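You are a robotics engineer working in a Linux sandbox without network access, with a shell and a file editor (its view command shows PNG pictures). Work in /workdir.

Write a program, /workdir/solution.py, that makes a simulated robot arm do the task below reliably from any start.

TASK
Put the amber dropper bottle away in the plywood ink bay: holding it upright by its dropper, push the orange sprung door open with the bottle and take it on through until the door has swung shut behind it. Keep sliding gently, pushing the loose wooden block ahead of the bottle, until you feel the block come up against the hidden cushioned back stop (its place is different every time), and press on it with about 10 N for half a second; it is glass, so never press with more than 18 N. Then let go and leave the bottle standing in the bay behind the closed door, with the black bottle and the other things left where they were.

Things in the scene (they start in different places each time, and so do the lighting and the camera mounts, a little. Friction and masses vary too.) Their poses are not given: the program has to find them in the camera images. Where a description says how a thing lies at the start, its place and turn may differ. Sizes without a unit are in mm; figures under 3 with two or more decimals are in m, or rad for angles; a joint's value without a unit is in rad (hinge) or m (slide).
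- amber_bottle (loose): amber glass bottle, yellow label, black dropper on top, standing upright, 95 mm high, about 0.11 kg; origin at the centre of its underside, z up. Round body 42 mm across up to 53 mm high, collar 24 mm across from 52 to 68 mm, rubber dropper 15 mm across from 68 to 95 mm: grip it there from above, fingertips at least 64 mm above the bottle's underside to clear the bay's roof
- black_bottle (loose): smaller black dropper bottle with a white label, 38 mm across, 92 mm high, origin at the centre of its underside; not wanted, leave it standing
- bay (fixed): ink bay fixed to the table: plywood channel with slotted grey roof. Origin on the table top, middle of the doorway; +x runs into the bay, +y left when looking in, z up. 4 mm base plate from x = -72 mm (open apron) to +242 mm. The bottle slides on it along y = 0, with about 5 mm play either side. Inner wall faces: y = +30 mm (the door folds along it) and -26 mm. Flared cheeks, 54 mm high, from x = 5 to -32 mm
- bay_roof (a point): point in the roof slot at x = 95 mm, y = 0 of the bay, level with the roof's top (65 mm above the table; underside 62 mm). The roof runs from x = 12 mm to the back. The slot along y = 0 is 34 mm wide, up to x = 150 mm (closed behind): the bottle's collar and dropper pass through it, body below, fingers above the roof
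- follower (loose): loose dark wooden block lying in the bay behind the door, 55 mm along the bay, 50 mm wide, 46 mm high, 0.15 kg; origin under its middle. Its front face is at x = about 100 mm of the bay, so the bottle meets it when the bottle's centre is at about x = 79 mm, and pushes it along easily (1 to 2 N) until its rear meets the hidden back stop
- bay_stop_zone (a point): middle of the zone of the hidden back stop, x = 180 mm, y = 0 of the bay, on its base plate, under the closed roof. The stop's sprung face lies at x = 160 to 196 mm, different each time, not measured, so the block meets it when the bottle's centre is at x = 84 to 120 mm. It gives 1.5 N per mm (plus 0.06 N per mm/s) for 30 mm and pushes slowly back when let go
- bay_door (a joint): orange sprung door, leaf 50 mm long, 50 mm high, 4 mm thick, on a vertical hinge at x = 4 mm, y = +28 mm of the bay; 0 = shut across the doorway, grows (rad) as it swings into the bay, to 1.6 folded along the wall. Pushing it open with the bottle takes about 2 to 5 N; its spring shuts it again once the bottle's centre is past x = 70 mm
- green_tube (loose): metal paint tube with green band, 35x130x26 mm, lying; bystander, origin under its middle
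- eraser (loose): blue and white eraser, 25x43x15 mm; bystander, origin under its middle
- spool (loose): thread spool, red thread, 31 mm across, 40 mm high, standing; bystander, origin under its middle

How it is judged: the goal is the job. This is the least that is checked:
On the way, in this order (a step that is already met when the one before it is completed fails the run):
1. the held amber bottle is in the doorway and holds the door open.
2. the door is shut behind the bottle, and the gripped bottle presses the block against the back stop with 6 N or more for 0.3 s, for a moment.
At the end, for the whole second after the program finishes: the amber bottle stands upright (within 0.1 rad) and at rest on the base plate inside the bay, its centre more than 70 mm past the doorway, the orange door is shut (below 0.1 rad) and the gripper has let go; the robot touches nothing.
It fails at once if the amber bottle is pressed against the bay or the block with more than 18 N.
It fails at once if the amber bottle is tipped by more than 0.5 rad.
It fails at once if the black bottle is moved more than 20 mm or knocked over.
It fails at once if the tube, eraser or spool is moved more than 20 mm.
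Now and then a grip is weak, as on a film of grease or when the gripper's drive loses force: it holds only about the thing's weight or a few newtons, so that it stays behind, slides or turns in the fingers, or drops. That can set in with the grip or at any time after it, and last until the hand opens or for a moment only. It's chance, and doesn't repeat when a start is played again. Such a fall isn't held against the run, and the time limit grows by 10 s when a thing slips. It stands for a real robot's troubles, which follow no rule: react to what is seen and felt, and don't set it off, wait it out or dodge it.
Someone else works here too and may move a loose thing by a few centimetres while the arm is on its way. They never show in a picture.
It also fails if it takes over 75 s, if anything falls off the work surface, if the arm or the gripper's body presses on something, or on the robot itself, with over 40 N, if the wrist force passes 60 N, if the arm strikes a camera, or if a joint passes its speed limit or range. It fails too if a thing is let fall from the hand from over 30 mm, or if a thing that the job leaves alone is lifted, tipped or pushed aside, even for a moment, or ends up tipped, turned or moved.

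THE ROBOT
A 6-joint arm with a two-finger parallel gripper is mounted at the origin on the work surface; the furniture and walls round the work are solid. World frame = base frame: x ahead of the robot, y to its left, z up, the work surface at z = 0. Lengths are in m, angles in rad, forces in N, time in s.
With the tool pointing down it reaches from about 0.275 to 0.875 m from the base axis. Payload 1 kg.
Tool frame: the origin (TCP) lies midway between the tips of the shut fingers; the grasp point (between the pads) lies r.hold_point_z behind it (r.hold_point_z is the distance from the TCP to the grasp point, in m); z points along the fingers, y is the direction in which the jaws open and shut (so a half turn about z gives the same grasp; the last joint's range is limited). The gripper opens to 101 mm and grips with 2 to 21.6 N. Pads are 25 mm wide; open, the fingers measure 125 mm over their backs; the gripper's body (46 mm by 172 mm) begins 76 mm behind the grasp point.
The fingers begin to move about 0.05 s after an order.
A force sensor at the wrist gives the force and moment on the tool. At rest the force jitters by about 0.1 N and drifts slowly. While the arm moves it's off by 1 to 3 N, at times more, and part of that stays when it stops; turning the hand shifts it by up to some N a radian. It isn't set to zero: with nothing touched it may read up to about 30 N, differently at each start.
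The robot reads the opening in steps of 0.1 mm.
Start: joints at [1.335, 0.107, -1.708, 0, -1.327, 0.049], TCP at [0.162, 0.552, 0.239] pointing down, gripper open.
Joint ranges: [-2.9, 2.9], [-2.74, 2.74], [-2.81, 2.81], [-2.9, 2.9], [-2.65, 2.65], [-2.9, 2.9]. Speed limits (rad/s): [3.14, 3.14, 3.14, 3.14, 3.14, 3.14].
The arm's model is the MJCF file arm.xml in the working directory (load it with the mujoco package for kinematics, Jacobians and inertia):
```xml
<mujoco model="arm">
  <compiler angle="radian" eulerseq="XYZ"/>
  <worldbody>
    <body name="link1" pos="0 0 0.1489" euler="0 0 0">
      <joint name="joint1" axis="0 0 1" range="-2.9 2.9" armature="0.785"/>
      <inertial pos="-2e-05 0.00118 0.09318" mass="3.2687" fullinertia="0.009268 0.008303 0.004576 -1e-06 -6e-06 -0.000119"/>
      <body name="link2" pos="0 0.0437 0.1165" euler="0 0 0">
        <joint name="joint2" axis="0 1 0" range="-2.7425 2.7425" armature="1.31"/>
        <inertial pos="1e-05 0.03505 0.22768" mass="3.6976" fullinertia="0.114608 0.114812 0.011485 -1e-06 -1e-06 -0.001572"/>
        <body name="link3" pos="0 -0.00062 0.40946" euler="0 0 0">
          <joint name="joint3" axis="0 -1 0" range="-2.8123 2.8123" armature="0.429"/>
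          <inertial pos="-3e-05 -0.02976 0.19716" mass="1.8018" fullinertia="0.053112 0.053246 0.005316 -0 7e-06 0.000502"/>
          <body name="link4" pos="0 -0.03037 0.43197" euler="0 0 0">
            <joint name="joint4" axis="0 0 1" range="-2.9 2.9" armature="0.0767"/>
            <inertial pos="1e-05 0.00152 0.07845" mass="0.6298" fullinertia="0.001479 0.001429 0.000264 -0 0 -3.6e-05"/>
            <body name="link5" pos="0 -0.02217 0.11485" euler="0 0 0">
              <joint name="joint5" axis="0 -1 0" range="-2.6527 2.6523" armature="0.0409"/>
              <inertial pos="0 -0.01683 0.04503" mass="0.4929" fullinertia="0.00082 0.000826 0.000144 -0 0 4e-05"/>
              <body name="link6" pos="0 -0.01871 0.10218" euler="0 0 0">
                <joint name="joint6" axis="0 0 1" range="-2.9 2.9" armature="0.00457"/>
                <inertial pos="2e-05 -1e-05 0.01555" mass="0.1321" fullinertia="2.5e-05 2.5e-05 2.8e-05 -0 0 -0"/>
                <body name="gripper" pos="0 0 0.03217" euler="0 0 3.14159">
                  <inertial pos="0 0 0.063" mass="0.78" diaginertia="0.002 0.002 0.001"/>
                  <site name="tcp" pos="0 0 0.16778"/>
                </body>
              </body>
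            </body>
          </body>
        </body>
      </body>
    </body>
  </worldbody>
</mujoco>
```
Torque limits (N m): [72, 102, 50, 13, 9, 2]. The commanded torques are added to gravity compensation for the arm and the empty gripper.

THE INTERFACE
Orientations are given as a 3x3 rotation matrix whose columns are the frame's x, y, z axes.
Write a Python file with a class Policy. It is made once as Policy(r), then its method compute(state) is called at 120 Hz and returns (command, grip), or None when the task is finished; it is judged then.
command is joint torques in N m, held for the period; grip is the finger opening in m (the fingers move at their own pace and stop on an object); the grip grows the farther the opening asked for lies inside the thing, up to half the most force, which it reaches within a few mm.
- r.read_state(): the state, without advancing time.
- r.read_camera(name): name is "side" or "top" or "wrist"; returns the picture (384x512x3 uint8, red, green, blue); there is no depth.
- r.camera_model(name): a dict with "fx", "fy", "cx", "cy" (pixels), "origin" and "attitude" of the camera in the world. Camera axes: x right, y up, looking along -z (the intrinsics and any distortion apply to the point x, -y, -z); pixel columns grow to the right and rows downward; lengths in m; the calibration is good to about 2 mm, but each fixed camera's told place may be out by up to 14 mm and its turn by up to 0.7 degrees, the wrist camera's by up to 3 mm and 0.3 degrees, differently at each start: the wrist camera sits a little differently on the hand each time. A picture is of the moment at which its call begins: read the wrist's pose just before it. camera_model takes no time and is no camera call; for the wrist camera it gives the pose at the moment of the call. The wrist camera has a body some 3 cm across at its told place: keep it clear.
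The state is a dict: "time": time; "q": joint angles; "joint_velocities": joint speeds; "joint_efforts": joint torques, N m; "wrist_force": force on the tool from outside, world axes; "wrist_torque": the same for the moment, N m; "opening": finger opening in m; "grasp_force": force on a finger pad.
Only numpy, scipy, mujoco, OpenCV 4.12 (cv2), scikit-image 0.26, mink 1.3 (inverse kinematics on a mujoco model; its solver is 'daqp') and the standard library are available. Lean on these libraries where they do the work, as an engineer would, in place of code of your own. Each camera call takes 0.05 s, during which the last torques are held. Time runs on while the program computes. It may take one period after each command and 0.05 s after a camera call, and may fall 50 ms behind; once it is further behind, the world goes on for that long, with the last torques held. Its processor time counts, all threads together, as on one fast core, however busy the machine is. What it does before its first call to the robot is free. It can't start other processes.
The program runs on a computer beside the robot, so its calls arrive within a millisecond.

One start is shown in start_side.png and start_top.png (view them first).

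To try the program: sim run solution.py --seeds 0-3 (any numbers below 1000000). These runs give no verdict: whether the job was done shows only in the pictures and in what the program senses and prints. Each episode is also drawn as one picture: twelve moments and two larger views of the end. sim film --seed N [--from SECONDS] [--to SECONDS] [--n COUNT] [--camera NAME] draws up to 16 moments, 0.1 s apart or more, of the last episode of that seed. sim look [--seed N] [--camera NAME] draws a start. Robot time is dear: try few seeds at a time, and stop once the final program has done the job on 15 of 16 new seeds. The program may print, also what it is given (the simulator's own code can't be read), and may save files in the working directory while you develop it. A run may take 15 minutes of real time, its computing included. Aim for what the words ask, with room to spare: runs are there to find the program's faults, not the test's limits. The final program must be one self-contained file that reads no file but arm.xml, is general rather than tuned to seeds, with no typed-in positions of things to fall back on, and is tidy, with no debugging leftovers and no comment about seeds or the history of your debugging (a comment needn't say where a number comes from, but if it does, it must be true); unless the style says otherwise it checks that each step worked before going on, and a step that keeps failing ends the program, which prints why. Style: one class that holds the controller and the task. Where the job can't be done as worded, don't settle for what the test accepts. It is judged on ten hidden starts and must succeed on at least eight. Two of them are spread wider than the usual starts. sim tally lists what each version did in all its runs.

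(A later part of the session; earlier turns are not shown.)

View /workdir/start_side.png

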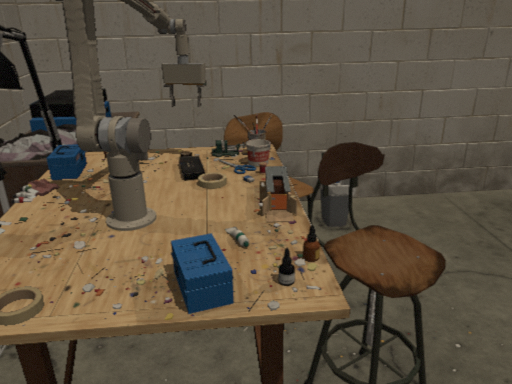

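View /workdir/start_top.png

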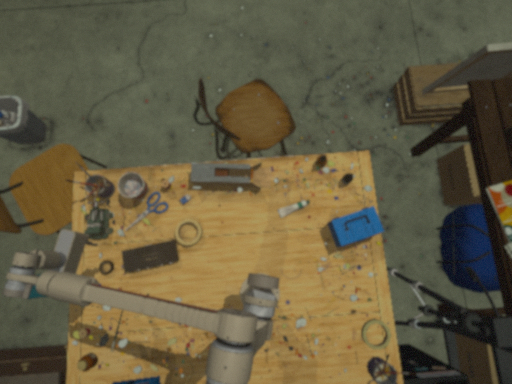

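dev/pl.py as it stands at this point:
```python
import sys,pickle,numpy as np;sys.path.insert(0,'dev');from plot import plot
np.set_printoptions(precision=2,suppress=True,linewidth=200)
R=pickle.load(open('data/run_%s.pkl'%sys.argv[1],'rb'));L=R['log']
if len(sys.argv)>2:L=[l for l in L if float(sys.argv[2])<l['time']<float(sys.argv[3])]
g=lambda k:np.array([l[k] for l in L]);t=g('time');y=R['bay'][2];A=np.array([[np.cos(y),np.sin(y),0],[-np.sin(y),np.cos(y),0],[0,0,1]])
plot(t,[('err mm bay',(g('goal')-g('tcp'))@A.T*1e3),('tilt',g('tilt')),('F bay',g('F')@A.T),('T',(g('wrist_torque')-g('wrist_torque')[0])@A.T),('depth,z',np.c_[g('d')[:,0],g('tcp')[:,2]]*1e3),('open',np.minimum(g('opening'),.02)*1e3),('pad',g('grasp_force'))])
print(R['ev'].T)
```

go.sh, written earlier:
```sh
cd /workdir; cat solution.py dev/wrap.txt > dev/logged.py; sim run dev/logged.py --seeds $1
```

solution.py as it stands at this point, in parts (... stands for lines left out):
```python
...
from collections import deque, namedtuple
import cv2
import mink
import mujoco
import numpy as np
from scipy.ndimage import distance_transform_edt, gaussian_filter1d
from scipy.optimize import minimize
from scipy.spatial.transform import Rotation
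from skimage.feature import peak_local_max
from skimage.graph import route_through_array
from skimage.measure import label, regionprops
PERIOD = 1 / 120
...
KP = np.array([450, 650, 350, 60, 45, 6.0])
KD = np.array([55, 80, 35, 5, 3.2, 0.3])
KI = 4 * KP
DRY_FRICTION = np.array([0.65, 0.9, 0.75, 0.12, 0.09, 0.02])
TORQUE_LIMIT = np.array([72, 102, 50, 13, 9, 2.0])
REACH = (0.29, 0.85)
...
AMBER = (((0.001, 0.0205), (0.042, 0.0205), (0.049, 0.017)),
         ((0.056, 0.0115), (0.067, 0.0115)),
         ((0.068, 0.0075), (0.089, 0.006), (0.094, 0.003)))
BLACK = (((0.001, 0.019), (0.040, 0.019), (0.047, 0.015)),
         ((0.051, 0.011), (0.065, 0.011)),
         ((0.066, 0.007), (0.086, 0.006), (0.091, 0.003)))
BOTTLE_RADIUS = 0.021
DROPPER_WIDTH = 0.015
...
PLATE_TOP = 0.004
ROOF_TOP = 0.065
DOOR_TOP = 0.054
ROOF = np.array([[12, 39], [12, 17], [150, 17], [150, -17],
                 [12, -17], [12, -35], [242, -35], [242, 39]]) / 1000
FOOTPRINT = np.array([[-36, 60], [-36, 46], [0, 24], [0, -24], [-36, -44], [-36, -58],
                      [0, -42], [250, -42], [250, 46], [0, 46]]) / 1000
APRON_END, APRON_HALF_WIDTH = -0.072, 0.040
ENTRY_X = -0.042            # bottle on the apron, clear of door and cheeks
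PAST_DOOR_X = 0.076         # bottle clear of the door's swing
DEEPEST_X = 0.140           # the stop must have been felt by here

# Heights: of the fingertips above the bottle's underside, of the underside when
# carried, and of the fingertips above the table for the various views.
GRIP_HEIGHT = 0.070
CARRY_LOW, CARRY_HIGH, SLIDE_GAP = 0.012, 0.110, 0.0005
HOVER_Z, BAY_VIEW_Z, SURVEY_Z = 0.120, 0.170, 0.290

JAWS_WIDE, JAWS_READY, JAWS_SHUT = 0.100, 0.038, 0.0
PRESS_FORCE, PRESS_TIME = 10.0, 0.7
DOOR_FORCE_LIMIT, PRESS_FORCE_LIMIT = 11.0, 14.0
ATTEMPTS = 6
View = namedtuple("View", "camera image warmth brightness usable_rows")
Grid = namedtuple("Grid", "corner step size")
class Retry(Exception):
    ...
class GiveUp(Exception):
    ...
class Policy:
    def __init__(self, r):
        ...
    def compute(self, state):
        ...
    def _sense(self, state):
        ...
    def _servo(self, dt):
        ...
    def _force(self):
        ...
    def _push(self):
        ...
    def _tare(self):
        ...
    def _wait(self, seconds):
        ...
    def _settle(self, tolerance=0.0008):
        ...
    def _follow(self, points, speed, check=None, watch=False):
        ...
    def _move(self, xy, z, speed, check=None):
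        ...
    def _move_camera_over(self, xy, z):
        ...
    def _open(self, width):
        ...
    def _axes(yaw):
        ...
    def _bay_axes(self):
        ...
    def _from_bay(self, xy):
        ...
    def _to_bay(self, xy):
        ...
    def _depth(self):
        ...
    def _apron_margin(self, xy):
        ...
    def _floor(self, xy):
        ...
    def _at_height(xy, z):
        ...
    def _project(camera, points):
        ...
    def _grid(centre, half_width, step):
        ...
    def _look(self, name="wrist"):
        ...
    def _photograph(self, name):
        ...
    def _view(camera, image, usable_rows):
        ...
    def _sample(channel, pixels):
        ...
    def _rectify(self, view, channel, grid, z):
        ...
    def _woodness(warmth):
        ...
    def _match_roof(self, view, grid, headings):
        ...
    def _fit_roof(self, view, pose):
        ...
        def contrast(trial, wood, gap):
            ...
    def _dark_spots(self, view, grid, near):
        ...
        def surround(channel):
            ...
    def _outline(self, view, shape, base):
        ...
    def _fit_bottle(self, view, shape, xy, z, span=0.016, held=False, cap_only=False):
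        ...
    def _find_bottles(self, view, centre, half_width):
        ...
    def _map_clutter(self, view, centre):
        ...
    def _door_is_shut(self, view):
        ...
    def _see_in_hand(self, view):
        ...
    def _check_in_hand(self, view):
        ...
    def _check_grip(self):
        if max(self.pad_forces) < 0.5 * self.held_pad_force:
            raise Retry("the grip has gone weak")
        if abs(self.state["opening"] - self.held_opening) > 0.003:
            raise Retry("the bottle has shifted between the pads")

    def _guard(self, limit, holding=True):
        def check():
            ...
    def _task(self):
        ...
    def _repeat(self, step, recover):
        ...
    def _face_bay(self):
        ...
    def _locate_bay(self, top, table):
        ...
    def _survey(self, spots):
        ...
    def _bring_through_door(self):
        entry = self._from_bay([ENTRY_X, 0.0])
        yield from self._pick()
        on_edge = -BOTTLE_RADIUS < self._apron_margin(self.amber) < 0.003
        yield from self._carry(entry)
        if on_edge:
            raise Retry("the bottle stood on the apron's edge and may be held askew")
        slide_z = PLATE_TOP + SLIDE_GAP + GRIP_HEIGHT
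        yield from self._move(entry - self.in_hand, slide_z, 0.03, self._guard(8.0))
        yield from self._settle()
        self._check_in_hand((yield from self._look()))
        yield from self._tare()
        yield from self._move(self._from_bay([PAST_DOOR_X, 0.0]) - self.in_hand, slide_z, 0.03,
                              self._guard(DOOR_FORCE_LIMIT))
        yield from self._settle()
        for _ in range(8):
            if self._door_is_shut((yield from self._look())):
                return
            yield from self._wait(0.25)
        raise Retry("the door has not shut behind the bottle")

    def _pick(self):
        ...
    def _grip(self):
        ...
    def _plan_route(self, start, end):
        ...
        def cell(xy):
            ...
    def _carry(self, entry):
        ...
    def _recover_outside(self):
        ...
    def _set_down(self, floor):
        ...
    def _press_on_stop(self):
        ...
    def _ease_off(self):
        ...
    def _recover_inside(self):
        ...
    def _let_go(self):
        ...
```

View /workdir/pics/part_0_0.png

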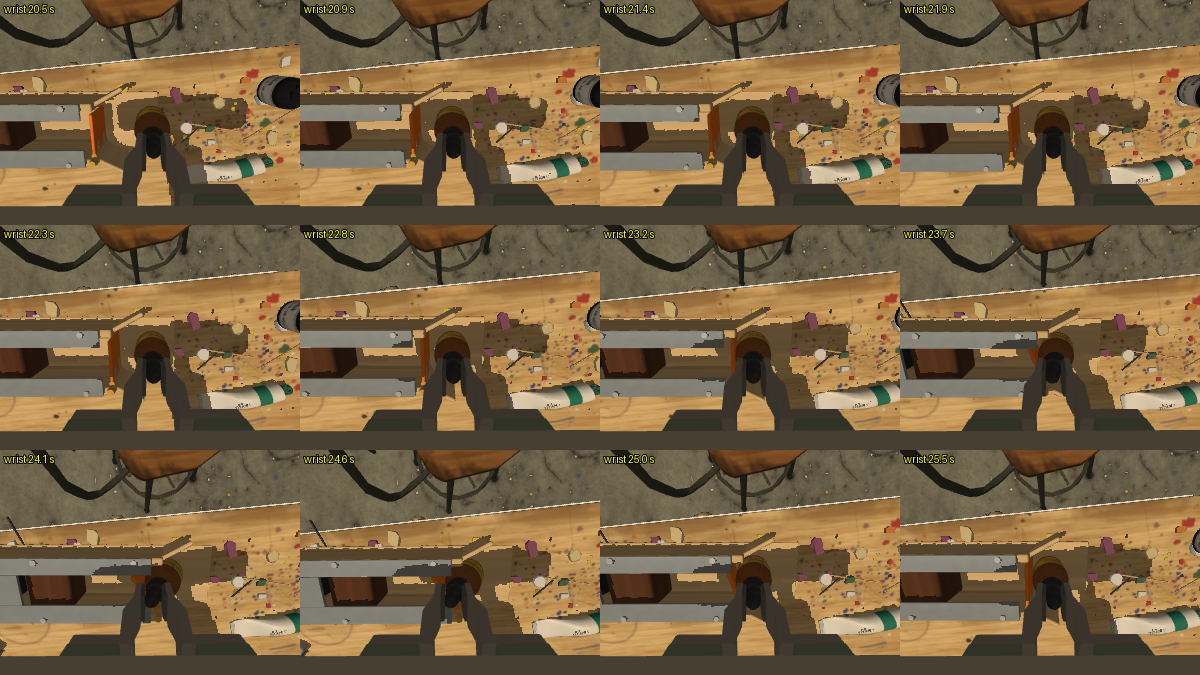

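```bash
cd /workdir; echo "ATTEMPTS=1" >> dev/wrap.txt; sh dev/go.sh 0; python dev/pl.py 3451 11 27
```

View /tmp/p.png

```text
seed 0: ran (29.11 s, 0.14 s of it while the program computed)
  peaks (forces smoothed over 0.04 s; joint_speed as a share of its limit): {'wrist_N': 17.48, 'joint_speed': 0.27}
  printed:
    24.2 s: the way is blocked
    Stopped: the way is blocked, after 1 attempts.
    log 3451 bay [0.458 0.015 1.476] in_hand [-0.3 -0.3] held 0.013915 10.75758039170978
seed 0 drawn, picture: /workdir/pics/film_8_0.png
1 run
[[13.48 14.11 15.26 15.83 16.1  16.37 16.63 16.9  17.17 17.43 17.7  17.97 18.23 18.5  18.77 19.03 19.3  19.57 19.83 20.1  20.37 20.63 20.9  21.89]
 [-0.4   0.   -0.2   0.    0.2   0.    0.    0.   -0.2   0.    0.    0.   -0.2   0.    0.    0.   -0.2   0.2   0.2   0.    0.    0.    0.   -0.2 ]
 [-0.2  -0.5   0.    0.   -0.2   0.    0.    0.   -0.2   0.    0.    0.2   0.    0.    0.    0.    0.2   0.2   0.    0.    0.    0.    0.    0.  ]
 [ 0.6   0.59  0.6   0.59  0.59  0.58  0.55  0.53  0.55  0.56  0.57  0.59  0.55  0.59  0.55  0.54  0.55  0.58  0.59  0.59  0.61  0.63  0.65  0.63]]
```

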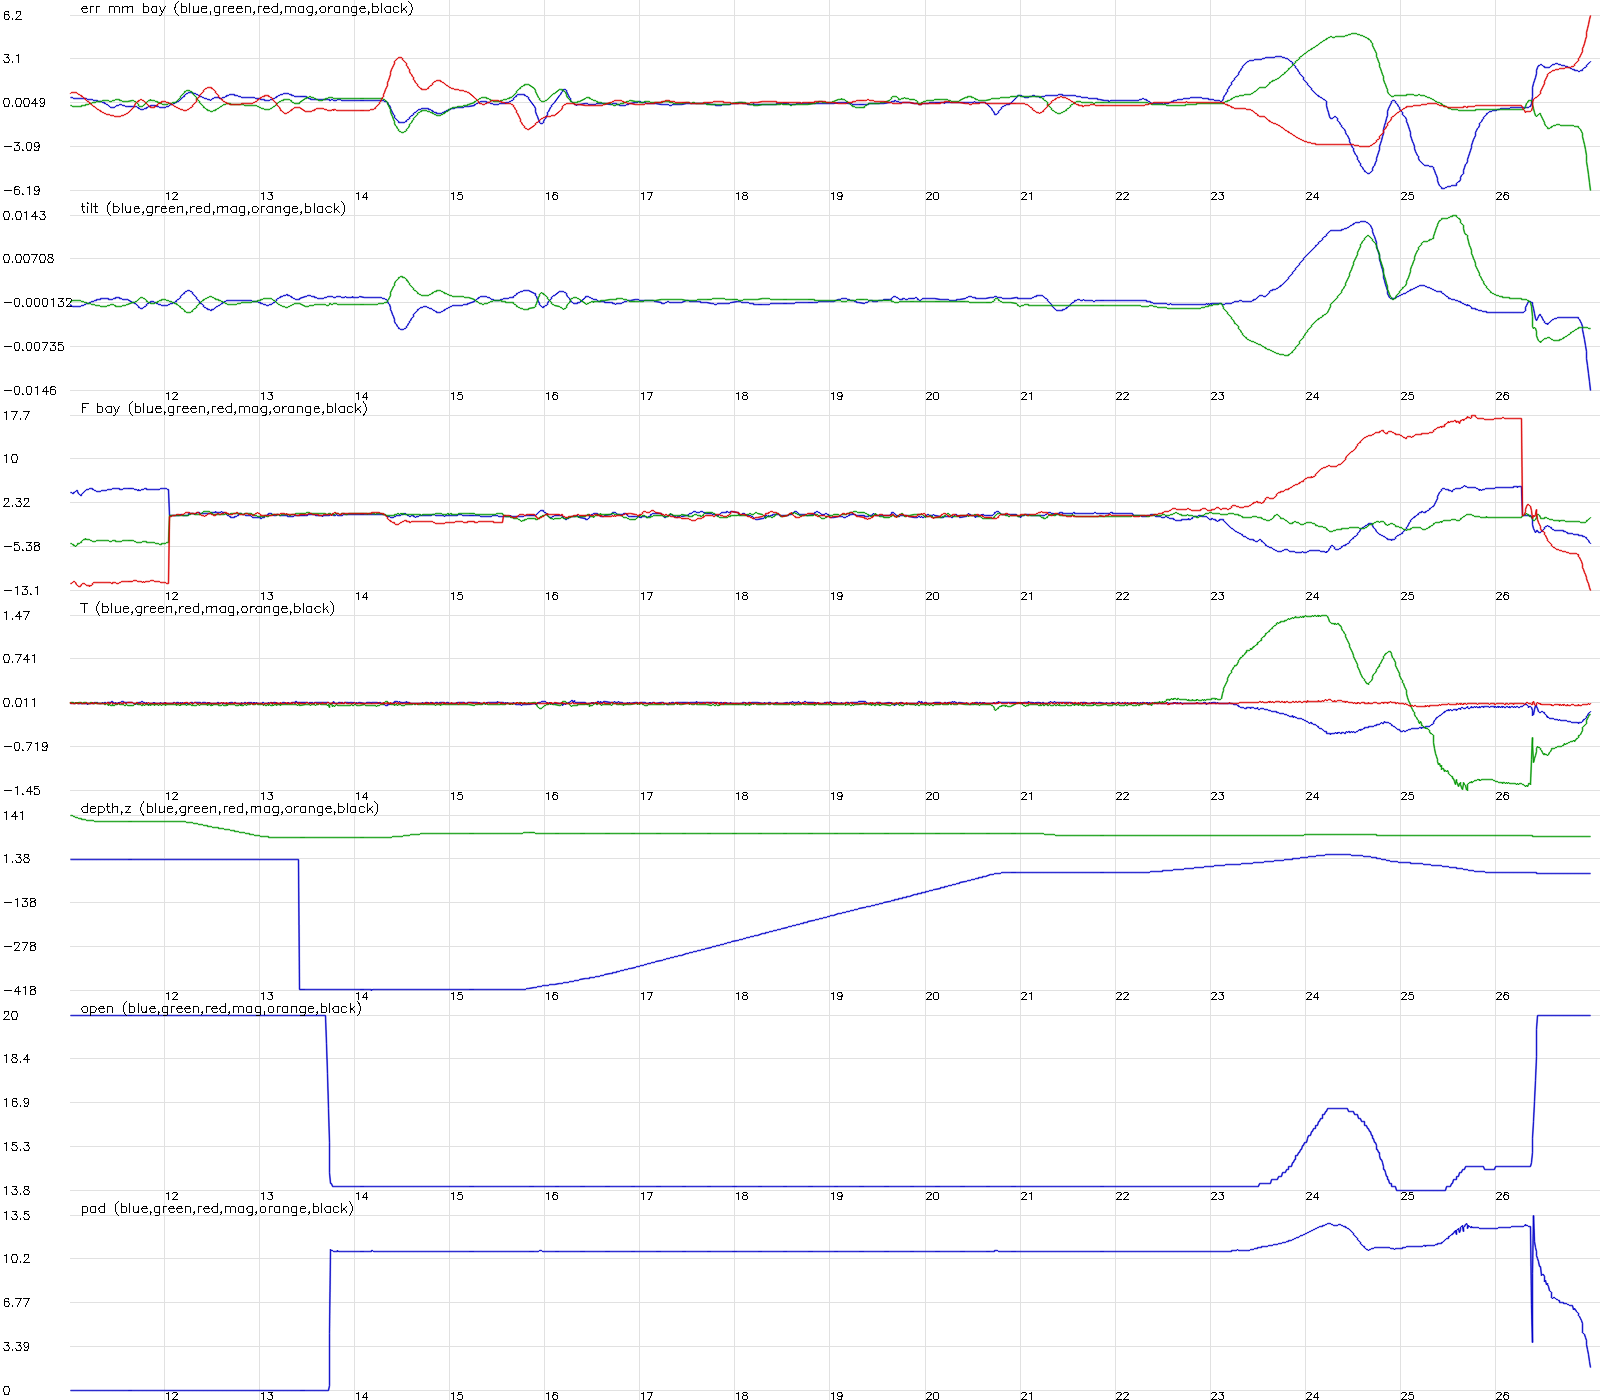

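```bash
cd /workdir; cat > dev/num.py <<'E'
import sys,pickle,numpy as np
np.set_printoptions(precision=2,suppress=True,linewidth=200)
R=pickle.load(open('data/run_%s.pkl'%sys.argv[1],'rb'));L=R['log'];t0,t1,dt=map(float,sys.argv[2:5])
g=lambda k:np.array([l[k] for l in L]);t=g('time');y=R['bay'][2];A=np.array([[np.cos(y),np.sin(y),0],[-np.sin(y),np.cos(y),0],[0,0,1]])
F=g('wrist_force')@A.T;T=g('wrist_torque')@A.T;k=(t>t0-.25)&(t<t0);F-=F[k].mean(0);T-=T[k].mean(0)
M=T-np.cross([0,0,-.16778],F);d=g('d');z=g('tcp')[:,2];o=g('opening');p=g('grasp_force');ti=g('tilt')@A[:2,:2].T
print('t  x y z | F | M about tcp (Nmm) | open pad tilt')
for a in np.arange(t0,t1,dt):
    k=(t>a)&(t<a+.06)
    if k.any():print('%.2f'%a,np.r_[d[k].mean(0),z[k].mean()]*1e3,F[k].mean(0),np.round(M[k].mean(0)*1e3),'%.1f %.1f'%(o[k].mean()*1e3,p[k].mean()),ti[k].mean(0))
E
python dev/num.py 3451 22.2 26.3 .12; sim film --seed 0 --from 23.2 --to 26.2 --n 4 --camera wrist
```

```text
t  x y z | F | M about tcp (Nmm) | open pad tilt
22.20 [-42.14   0.01  74.69] [-0.03  0.03 -0.07] [-4. -7. -0.] 13.9 10.8 [-0. -0.]
22.32 [-41.21   0.04  74.62] [ 0.13 -0.05  0.01] [ 9. 34. -5.] 13.9 10.8 [-0. -0.]
22.44 [-38.51   0.13  74.5 ] [-0.24  0.14  0.43] [-28.   8.   1.] 13.9 10.7 [-0.  0.]
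22.56 [-34.93   0.22  74.46] [-0.61  0.35  1.2 ] [-63. -10.  -3.] 13.9 10.7 [-0.  0.]
22.68 [-31.63   0.19  74.46] [-0.68  0.04  1.12] [-15. -16.  -4.] 13.9 10.7 [-0.  0.]
22.80 [-27.98   0.12  74.46] [-0.13 -0.19  0.9 ] [28. 60. -3.] 13.9 10.7 [-0.  0.]
22.92 [-24.41   0.06  74.46] [-0.37  0.39  1.  ] [-68.  27.  -2.] 13.9 10.7 [-0.  0.]
23.04 [-20.65   0.05  74.46] [-0.84  0.32  1.29] [-55. -43.  -3.] 13.9 10.7 [-0.  0.]
23.16 [-17.89  -0.15  74.71] [-2.04  0.36  1.34] [-70. 128.  -3.] 13.9 10.7 [-0.  0.]
23.28 [-15.57  -0.47  74.94] [-3.31 -0.1   1.52] [-46. 205.   6.] 13.9 10.8 [-0. -0.]
23.40 [-12.62  -0.63  75.06] [-4.26 -0.2   2.2 ] [-44. 231.  13.] 13.9 10.9 [-0.01 -0.  ]
23.52 [-9.23 -1.06 75.5 ] [-4.9  -0.67  2.59] [ 13. 301.  18.] 14.0 11.1 [-0.01 -0.  ]
23.64 [-5.73 -1.57 75.97] [-6.07  0.05  3.48] [-149.  298.   23.] 14.2 11.2 [-0.01 -0.  ]
23.76 [-2.01 -2.17 76.44] [-6.06 -1.04  4.65] [-19. 397.  21.] 14.5 11.5 [-0.01 -0.  ]
23.88 [ 2.23 -2.96 76.94] [-6.49 -1.27  5.62] [-29. 376.  24.] 15.0 11.8 [-0.01 -0.01]
24.00 [ 7.17 -3.66 77.32] [-6.13 -1.19  6.73] [-116.  449.   26.] 15.7 12.2 [-0.   -0.01]
24.12 [11.45 -4.19 77.46] [-6.26 -1.94  8.17] [-90. 442.  37.] 16.2 12.6 [-0.   -0.01]
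24.24 [14.86 -4.63 77.45] [-5.43 -2.72  8.61] [-51. 468.  49.] 16.7 12.8 [ 0.   -0.01]
24.36 [14.44 -4.7  77.45] [-5.22 -2.29  9.71] [-117.  374.   36.] 16.7 12.7 [ 0.   -0.01]
24.48 [12.73 -4.87 77.49] [-3.63 -2.12 11.9 ] [-127.  200.    5.] 16.5 12.0 [ 0.01 -0.01]
24.60 [ 9.31 -4.62 77.63] [-1.6  -1.94 13.95] [-86. 121.   2.] 16.1 11.0 [ 0.01 -0.01]
24.72 [ 3.66 -3.27 77.2 ] [-3.07 -1.08 14.68] [-182.   74.    5.] 15.3 11.0 [ 0.01 -0.01]
24.84 [-4.48 -0.78 75.97] [-4.27 -1.53 14.73] [-75. 162.  10.] 14.2 11.0 [ 0. -0.]
24.96 [-9.48 -0.51 75.12] [-3.17 -2.12 14.06] [-98. -34.   0.] 13.8 11.0 [ 0. -0.]
25.08 [-12.28  -0.56  74.76] [-0.48 -2.19 13.89] [-66. -94. -41.] 13.8 11.1 [ 0.01 -0.  ]
25.20 [-15.27  -0.5   74.65] [ 0.65 -2.39 14.46] [ -10. -231.  -51.] 13.8 11.1 [ 0.01 -0.  ]
25.32 [-19.51  -0.18  74.55] [ 2.34 -1.29 15.19] [ -99. -251.  -35.] 13.8 11.2 [ 0.01 -0.  ]
25.44 [-23.05   0.26  74.79] [ 4.66 -0.82 16.16] [  -4. -309.  -20.] 13.8 11.6 [0.01 0.  ]
25.56 [-28.18   0.51  74.86] [ 4.82 -0.87 16.4 ] [  40. -486.  -14.] 14.2 12.3 [0.01 0.  ]
25.68 [-34.42   0.56  74.8 ] [ 4.97  0.26 17.26] [-125. -505.   -7.] 14.6 12.7 [0.01 0.  ]
25.80 [-39.84   0.51  74.72] [ 4.55 -0.27 17.09] [ -21. -486.   -8.] 14.6 12.5 [0. 0.]
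25.92 [-41.37   0.5   74.71] [ 4.74 -0.31 16.98] [  -9. -449.   -9.] 14.5 12.5 [0. 0.]
26.04 [-41.57   0.49  74.71] [ 4.95 -0.32 17.17] [ -10. -464.   -9.] 14.6 12.6 [0. 0.]
26.16 [-41.63   0.49  74.72] [ 5.05 -0.3  17.09] [ -14. -462.  -10.] 14.6 12.6 [0. 0.]
26.28 [-41.65   0.3   74.69] [ 5.11 -0.13 18.52] [ -11. -484.   -3.] 14.6 12.7 [0. 0.]
picture: /workdir/pics/part_1_0.png
```

```bash
cd /workdir; python - <<'E'
s=open('solution.py').read()
s=s.replace("GRIP_HEIGHT = 0.070","GRIP_HEIGHT = 0.069").replace("0.110, 0.0005","0.110, 0.0025")
s=s.replace("slide_z, 0.03,\n","slide_z, 0.02,\n").replace("- self.held_opening) > 0.003","- self.held_opening) > 0.004")
open('solution.py','w').write(s)
E
sh dev/go.sh 0; python dev/pl.py 3451 21 47;python dev/num.py 3451 22.2 36 .25
```

View /tmp/p.png

```text
seed 0: ran (31.39 s, 0.14 s of it while the program computed)
  peaks (forces smoothed over 0.04 s; joint_speed as a share of its limit): {'wrist_N': 7.35, 'joint_speed': 0.27}
  printed:
    26.0 s: the bottle has shifted between the pads
    Stopped: the bottle has shifted between the pads, after 1 attempts.
    log 3451 bay [0.458 0.015 1.476] in_hand [-0.4 -0.5] held 0.014036 10.754659063909457
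seed 0 drawn, picture: /workdir/pics/film_9_0.png
1 run
[[13.51 14.12 15.26 15.83 16.1  16.37 16.63 16.9  17.17 17.43 17.7  17.97 18.23 18.5  18.77 19.03 19.3  19.57 19.83 20.1  20.37 20.63 20.9  21.89]
 [-0.2  -0.2  -0.3   0.    0.4   0.2   0.    0.    0.    0.2   0.    0.4   0.    0.    0.2   0.   -0.2   0.    0.2   0.    0.    0.    0.    0.  ]
 [ 0.   -0.9   0.4   0.2   0.2   0.2   0.2   0.    0.    0.2   0.2   0.4   0.2   0.2   0.2   0.2   0.3   0.2   0.    0.2   0.2   0.    0.2   0.  ]
 [ 0.62  0.58  0.6   0.6   0.56  0.57  0.54  0.53  0.54  0.56  0.55  0.58  0.54  0.57  0.54  0.54  0.55  0.57  0.57  0.59  0.6   0.61  0.64  0.64]]
t  x y z | F | M about tcp (Nmm) | open pad tilt
22.20 [-42.08   0.07  75.67] [-0.01  0.03 -0.06] [-0. -5. -1.] 14.0 10.8 [-0. -0.]
22.45 [-39.     0.31  75.34] [-0.09  0.11  0.05] [-23. -15.   3.] 14.0 10.7 [-0.  0.]
22.70 [-34.29   0.68  75.  ] [-0.3  -0.    0.03] [ -5. -40.  -2.] 14.0 10.7 [-0.  0.]
22.95 [-29.46   0.65  75.03] [-0.28  0.38 -0.04] [-64. -37.  -0.] 14.0 10.7 [-0.  0.]
23.20 [-24.41   0.01  75.47] [-0.13  0.31  0.14] [-45. -18.   6.] 14.0 10.7 [-0.  0.]
23.45 [-19.5   -0.08  75.55] [-0.41  0.06  0.14] [-15.  39.  -0.] 14.0 10.7 [-0. -0.]
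23.70 [-16.17  -0.47  75.92] [-2.99  0.01  0.73] [-49. 159.   3.] 14.0 10.8 [-0. -0.]
23.95 [-11.71  -0.66  76.03] [-4.3  -0.45  0.72] [-19. 198.  20.] 14.0 10.8 [-0.01 -0.  ]
24.20 [-6.5  -0.8  75.81] [-4.93 -1.31  0.63] [ 14. 255.  19.] 14.1 11.0 [-0.01 -0.  ]
24.45 [ 0.47 -1.27 75.64] [-4.9  -1.08  0.15] [-130.  212.    1.] 14.3 11.0 [-0. -0.]
24.70 [ 4.79 -1.67 75.96] [-6.17 -1.23  0.49] [-184.  336.   24.] 14.5 11.2 [-0. -0.]
24.95 [ 9.8  -1.92 76.26] [-6.6  -2.03  0.92] [-120.  340.   11.] 15.1 11.4 [-0.   -0.01]
25.20 [15.21 -1.27 76.5 ] [-6.95 -2.44  2.24] [-51. 324.  11.] 15.9 11.7 [-0. -0.]
25.45 [20.79 -1.   76.64] [-6.34 -2.35  3.48] [-59. 411.   5.] 16.7 12.1 [-0. -0.]
25.70 [25.95 -0.87 76.51] [-6.18 -1.97  4.81] [-140.  424.    8.] 17.5 12.4 [ 0. -0.]
25.95 [30.73 -0.74 76.19] [-6.1  -2.42  5.12] [-130.  440.   13.] 18.1 12.5 [ 0. -0.]
26.20 [29.99 -0.96 76.36] [-3.21 -2.08  5.9 ] [-94. 256. -16.] 18.0 11.9 [ 0.01 -0.  ]
26.45 [23.04 -0.95 77.17] [-0.16 -1.34  8.69] [-12. -52. -37.] 17.3 9.7 [ 0.01 -0.  ]
26.70 [ 7.27 -1.38 76.3 ] [-2.69 -2.13  7.78] [-97. -27.  -4.] 15.1 10.4 [ 0. -0.]
26.95 [-3.29 -0.12 75.05] [-1.41 -1.5   7.56] [-106. -106.  -38.] 14.2 10.7 [-0. -0.]
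27.20 [-12.34   0.66  74.92] [-0.52 -1.32  7.22] [ -51. -107.  -28.] 14.0 10.7 [0. 0.]
27.45 [-19.92   1.49  74.85] [ 2.54 -0.76  7.49] [ -28. -155.  -13.] 14.0 10.9 [0.01 0.  ]
27.70 [-30.83   1.85  74.52] [ 1.72 -0.39  6.27] [ -43. -196.  -17.] 14.0 10.9 [0.01 0.  ]
27.95 [-41.37   2.24  74.13] [ 0.94 -0.21  4.94] [ -10. -233.  -12.] 14.0 10.9 [0.   0.01]
28.20 [-42.21   2.23  74.11] [ 1.28 -0.03  4.27] [ -16. -189.  -11.] 14.0 10.9 [-0.    0.01]
28.45 [-42.57   1.63  74.05] [0.55 0.44 4.76] [ -20. -202.   -6.] 14.0 10.9 [-0.  0.]
28.70 [-43.52   2.03  71.64] [-0.08  0.45  0.8 ] [-55.  -9.   3.] 21.9 0.0 [-0.  0.]
28.95 [-43.42   1.64  71.69] [-0.17  0.16  1.15] [-11. -22.  -0.] 37.8 0.0 [-0.  0.]
29.20 [-42.81   0.75  74.31] [-0.7   0.2   0.55] [ -28. -108.    2.] 38.0 0.0 [-0.  0.]
29.45 [-42.3   -1.04  96.29] [0.26 0.21 1.08] [-35.  49.   0.] 38.0 0.0 [-0. -0.]
29.70 [-42.15  -0.19 116.97] [0.14 0.01 1.35] [-8. 24.  6.] 38.0 0.0 [ 0. -0.]
```

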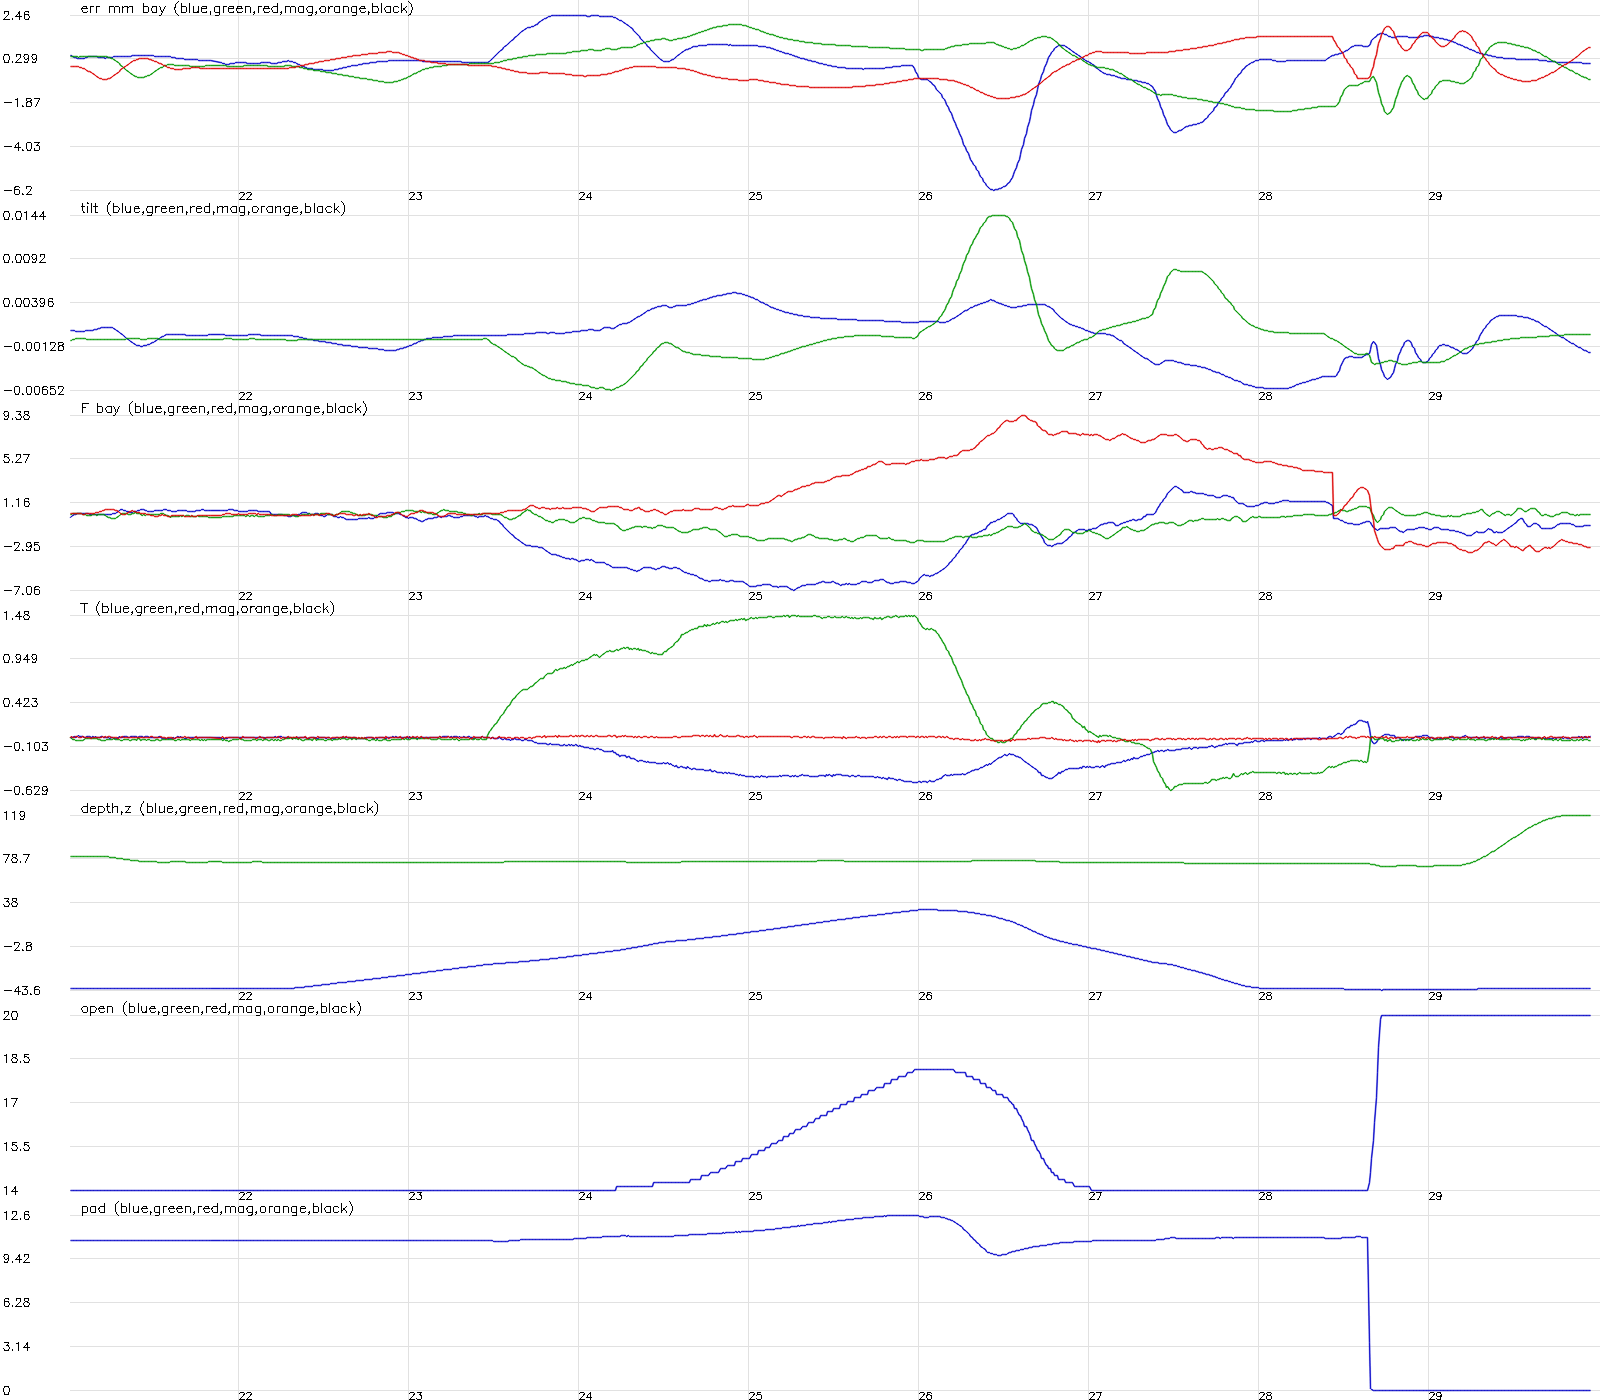

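```bash
cd /workdir; sim film --seed 0 --from 23.5 --to 26.0 --n 6 --camera wrist;  sim film --seed 0 --from 23.5 --to 26.0 --n 2 --camera side; python -c "
import cv2,glob
for f in sorted(glob.glob('pics/part*')):print(f,cv2.imread(f).shape)"
```

```text
picture: /workdir/pics/part_2_0.png
picture: /workdir/pics/part_3_0.png
pics/part_0_0.png (675, 1200, 3)
pics/part_1_0.png (900, 1200, 3)
pics/part_2_0.png (600, 1200, 3)
pics/part_3_0.png (450, 1200, 3)
```

View /workdir/pics/part_2_0.png

```bash
cd /workdir; sim film --seed 0 --from 23.4 --to 26.0 --n 4 --camera wrist; python -c "
import cv2,numpy as np
a=cv2.imread('pics/part_4_0.png');L=[a[y+140:y+360,x+190:x+410] for y in (0,450) for x in (0,600)]
L=[cv2.resize((255*(l/255)**.6).astype(np.uint8),None,fx=3,fy=3,interpolation=cv2.INTER_CUBIC) for l in L];cv2.imwrite('/tmp/r.png',np.vstack([np.hstack(L[:2]),np.hstack(L[2:])]))"
```

View /tmp/r.png

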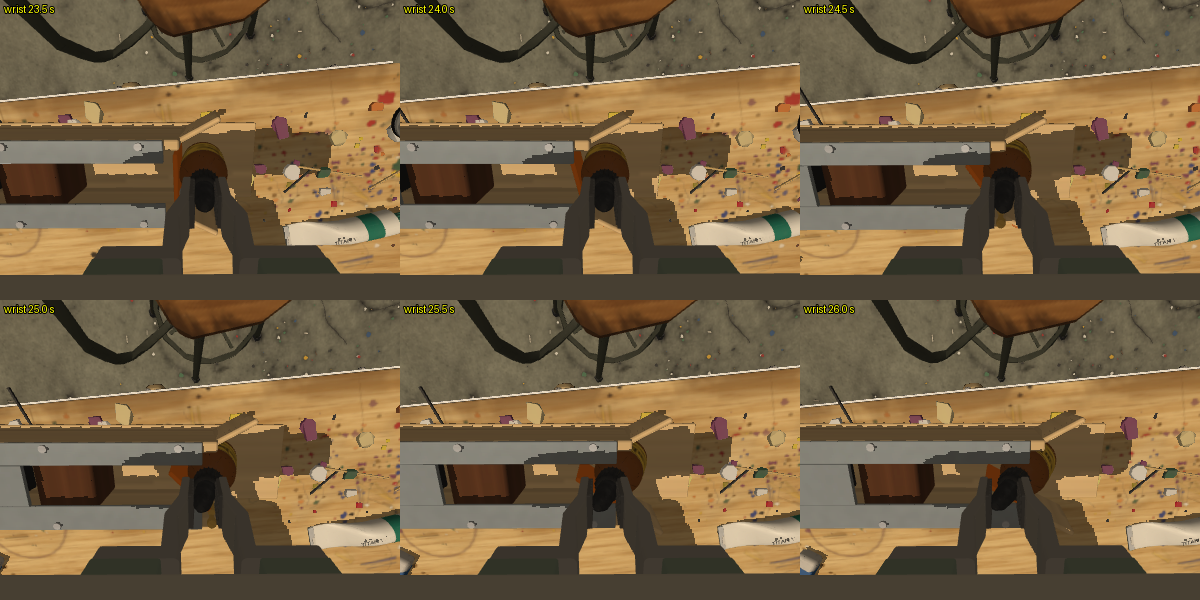

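```text
picture: /workdir/pics/part_4_0.png
```

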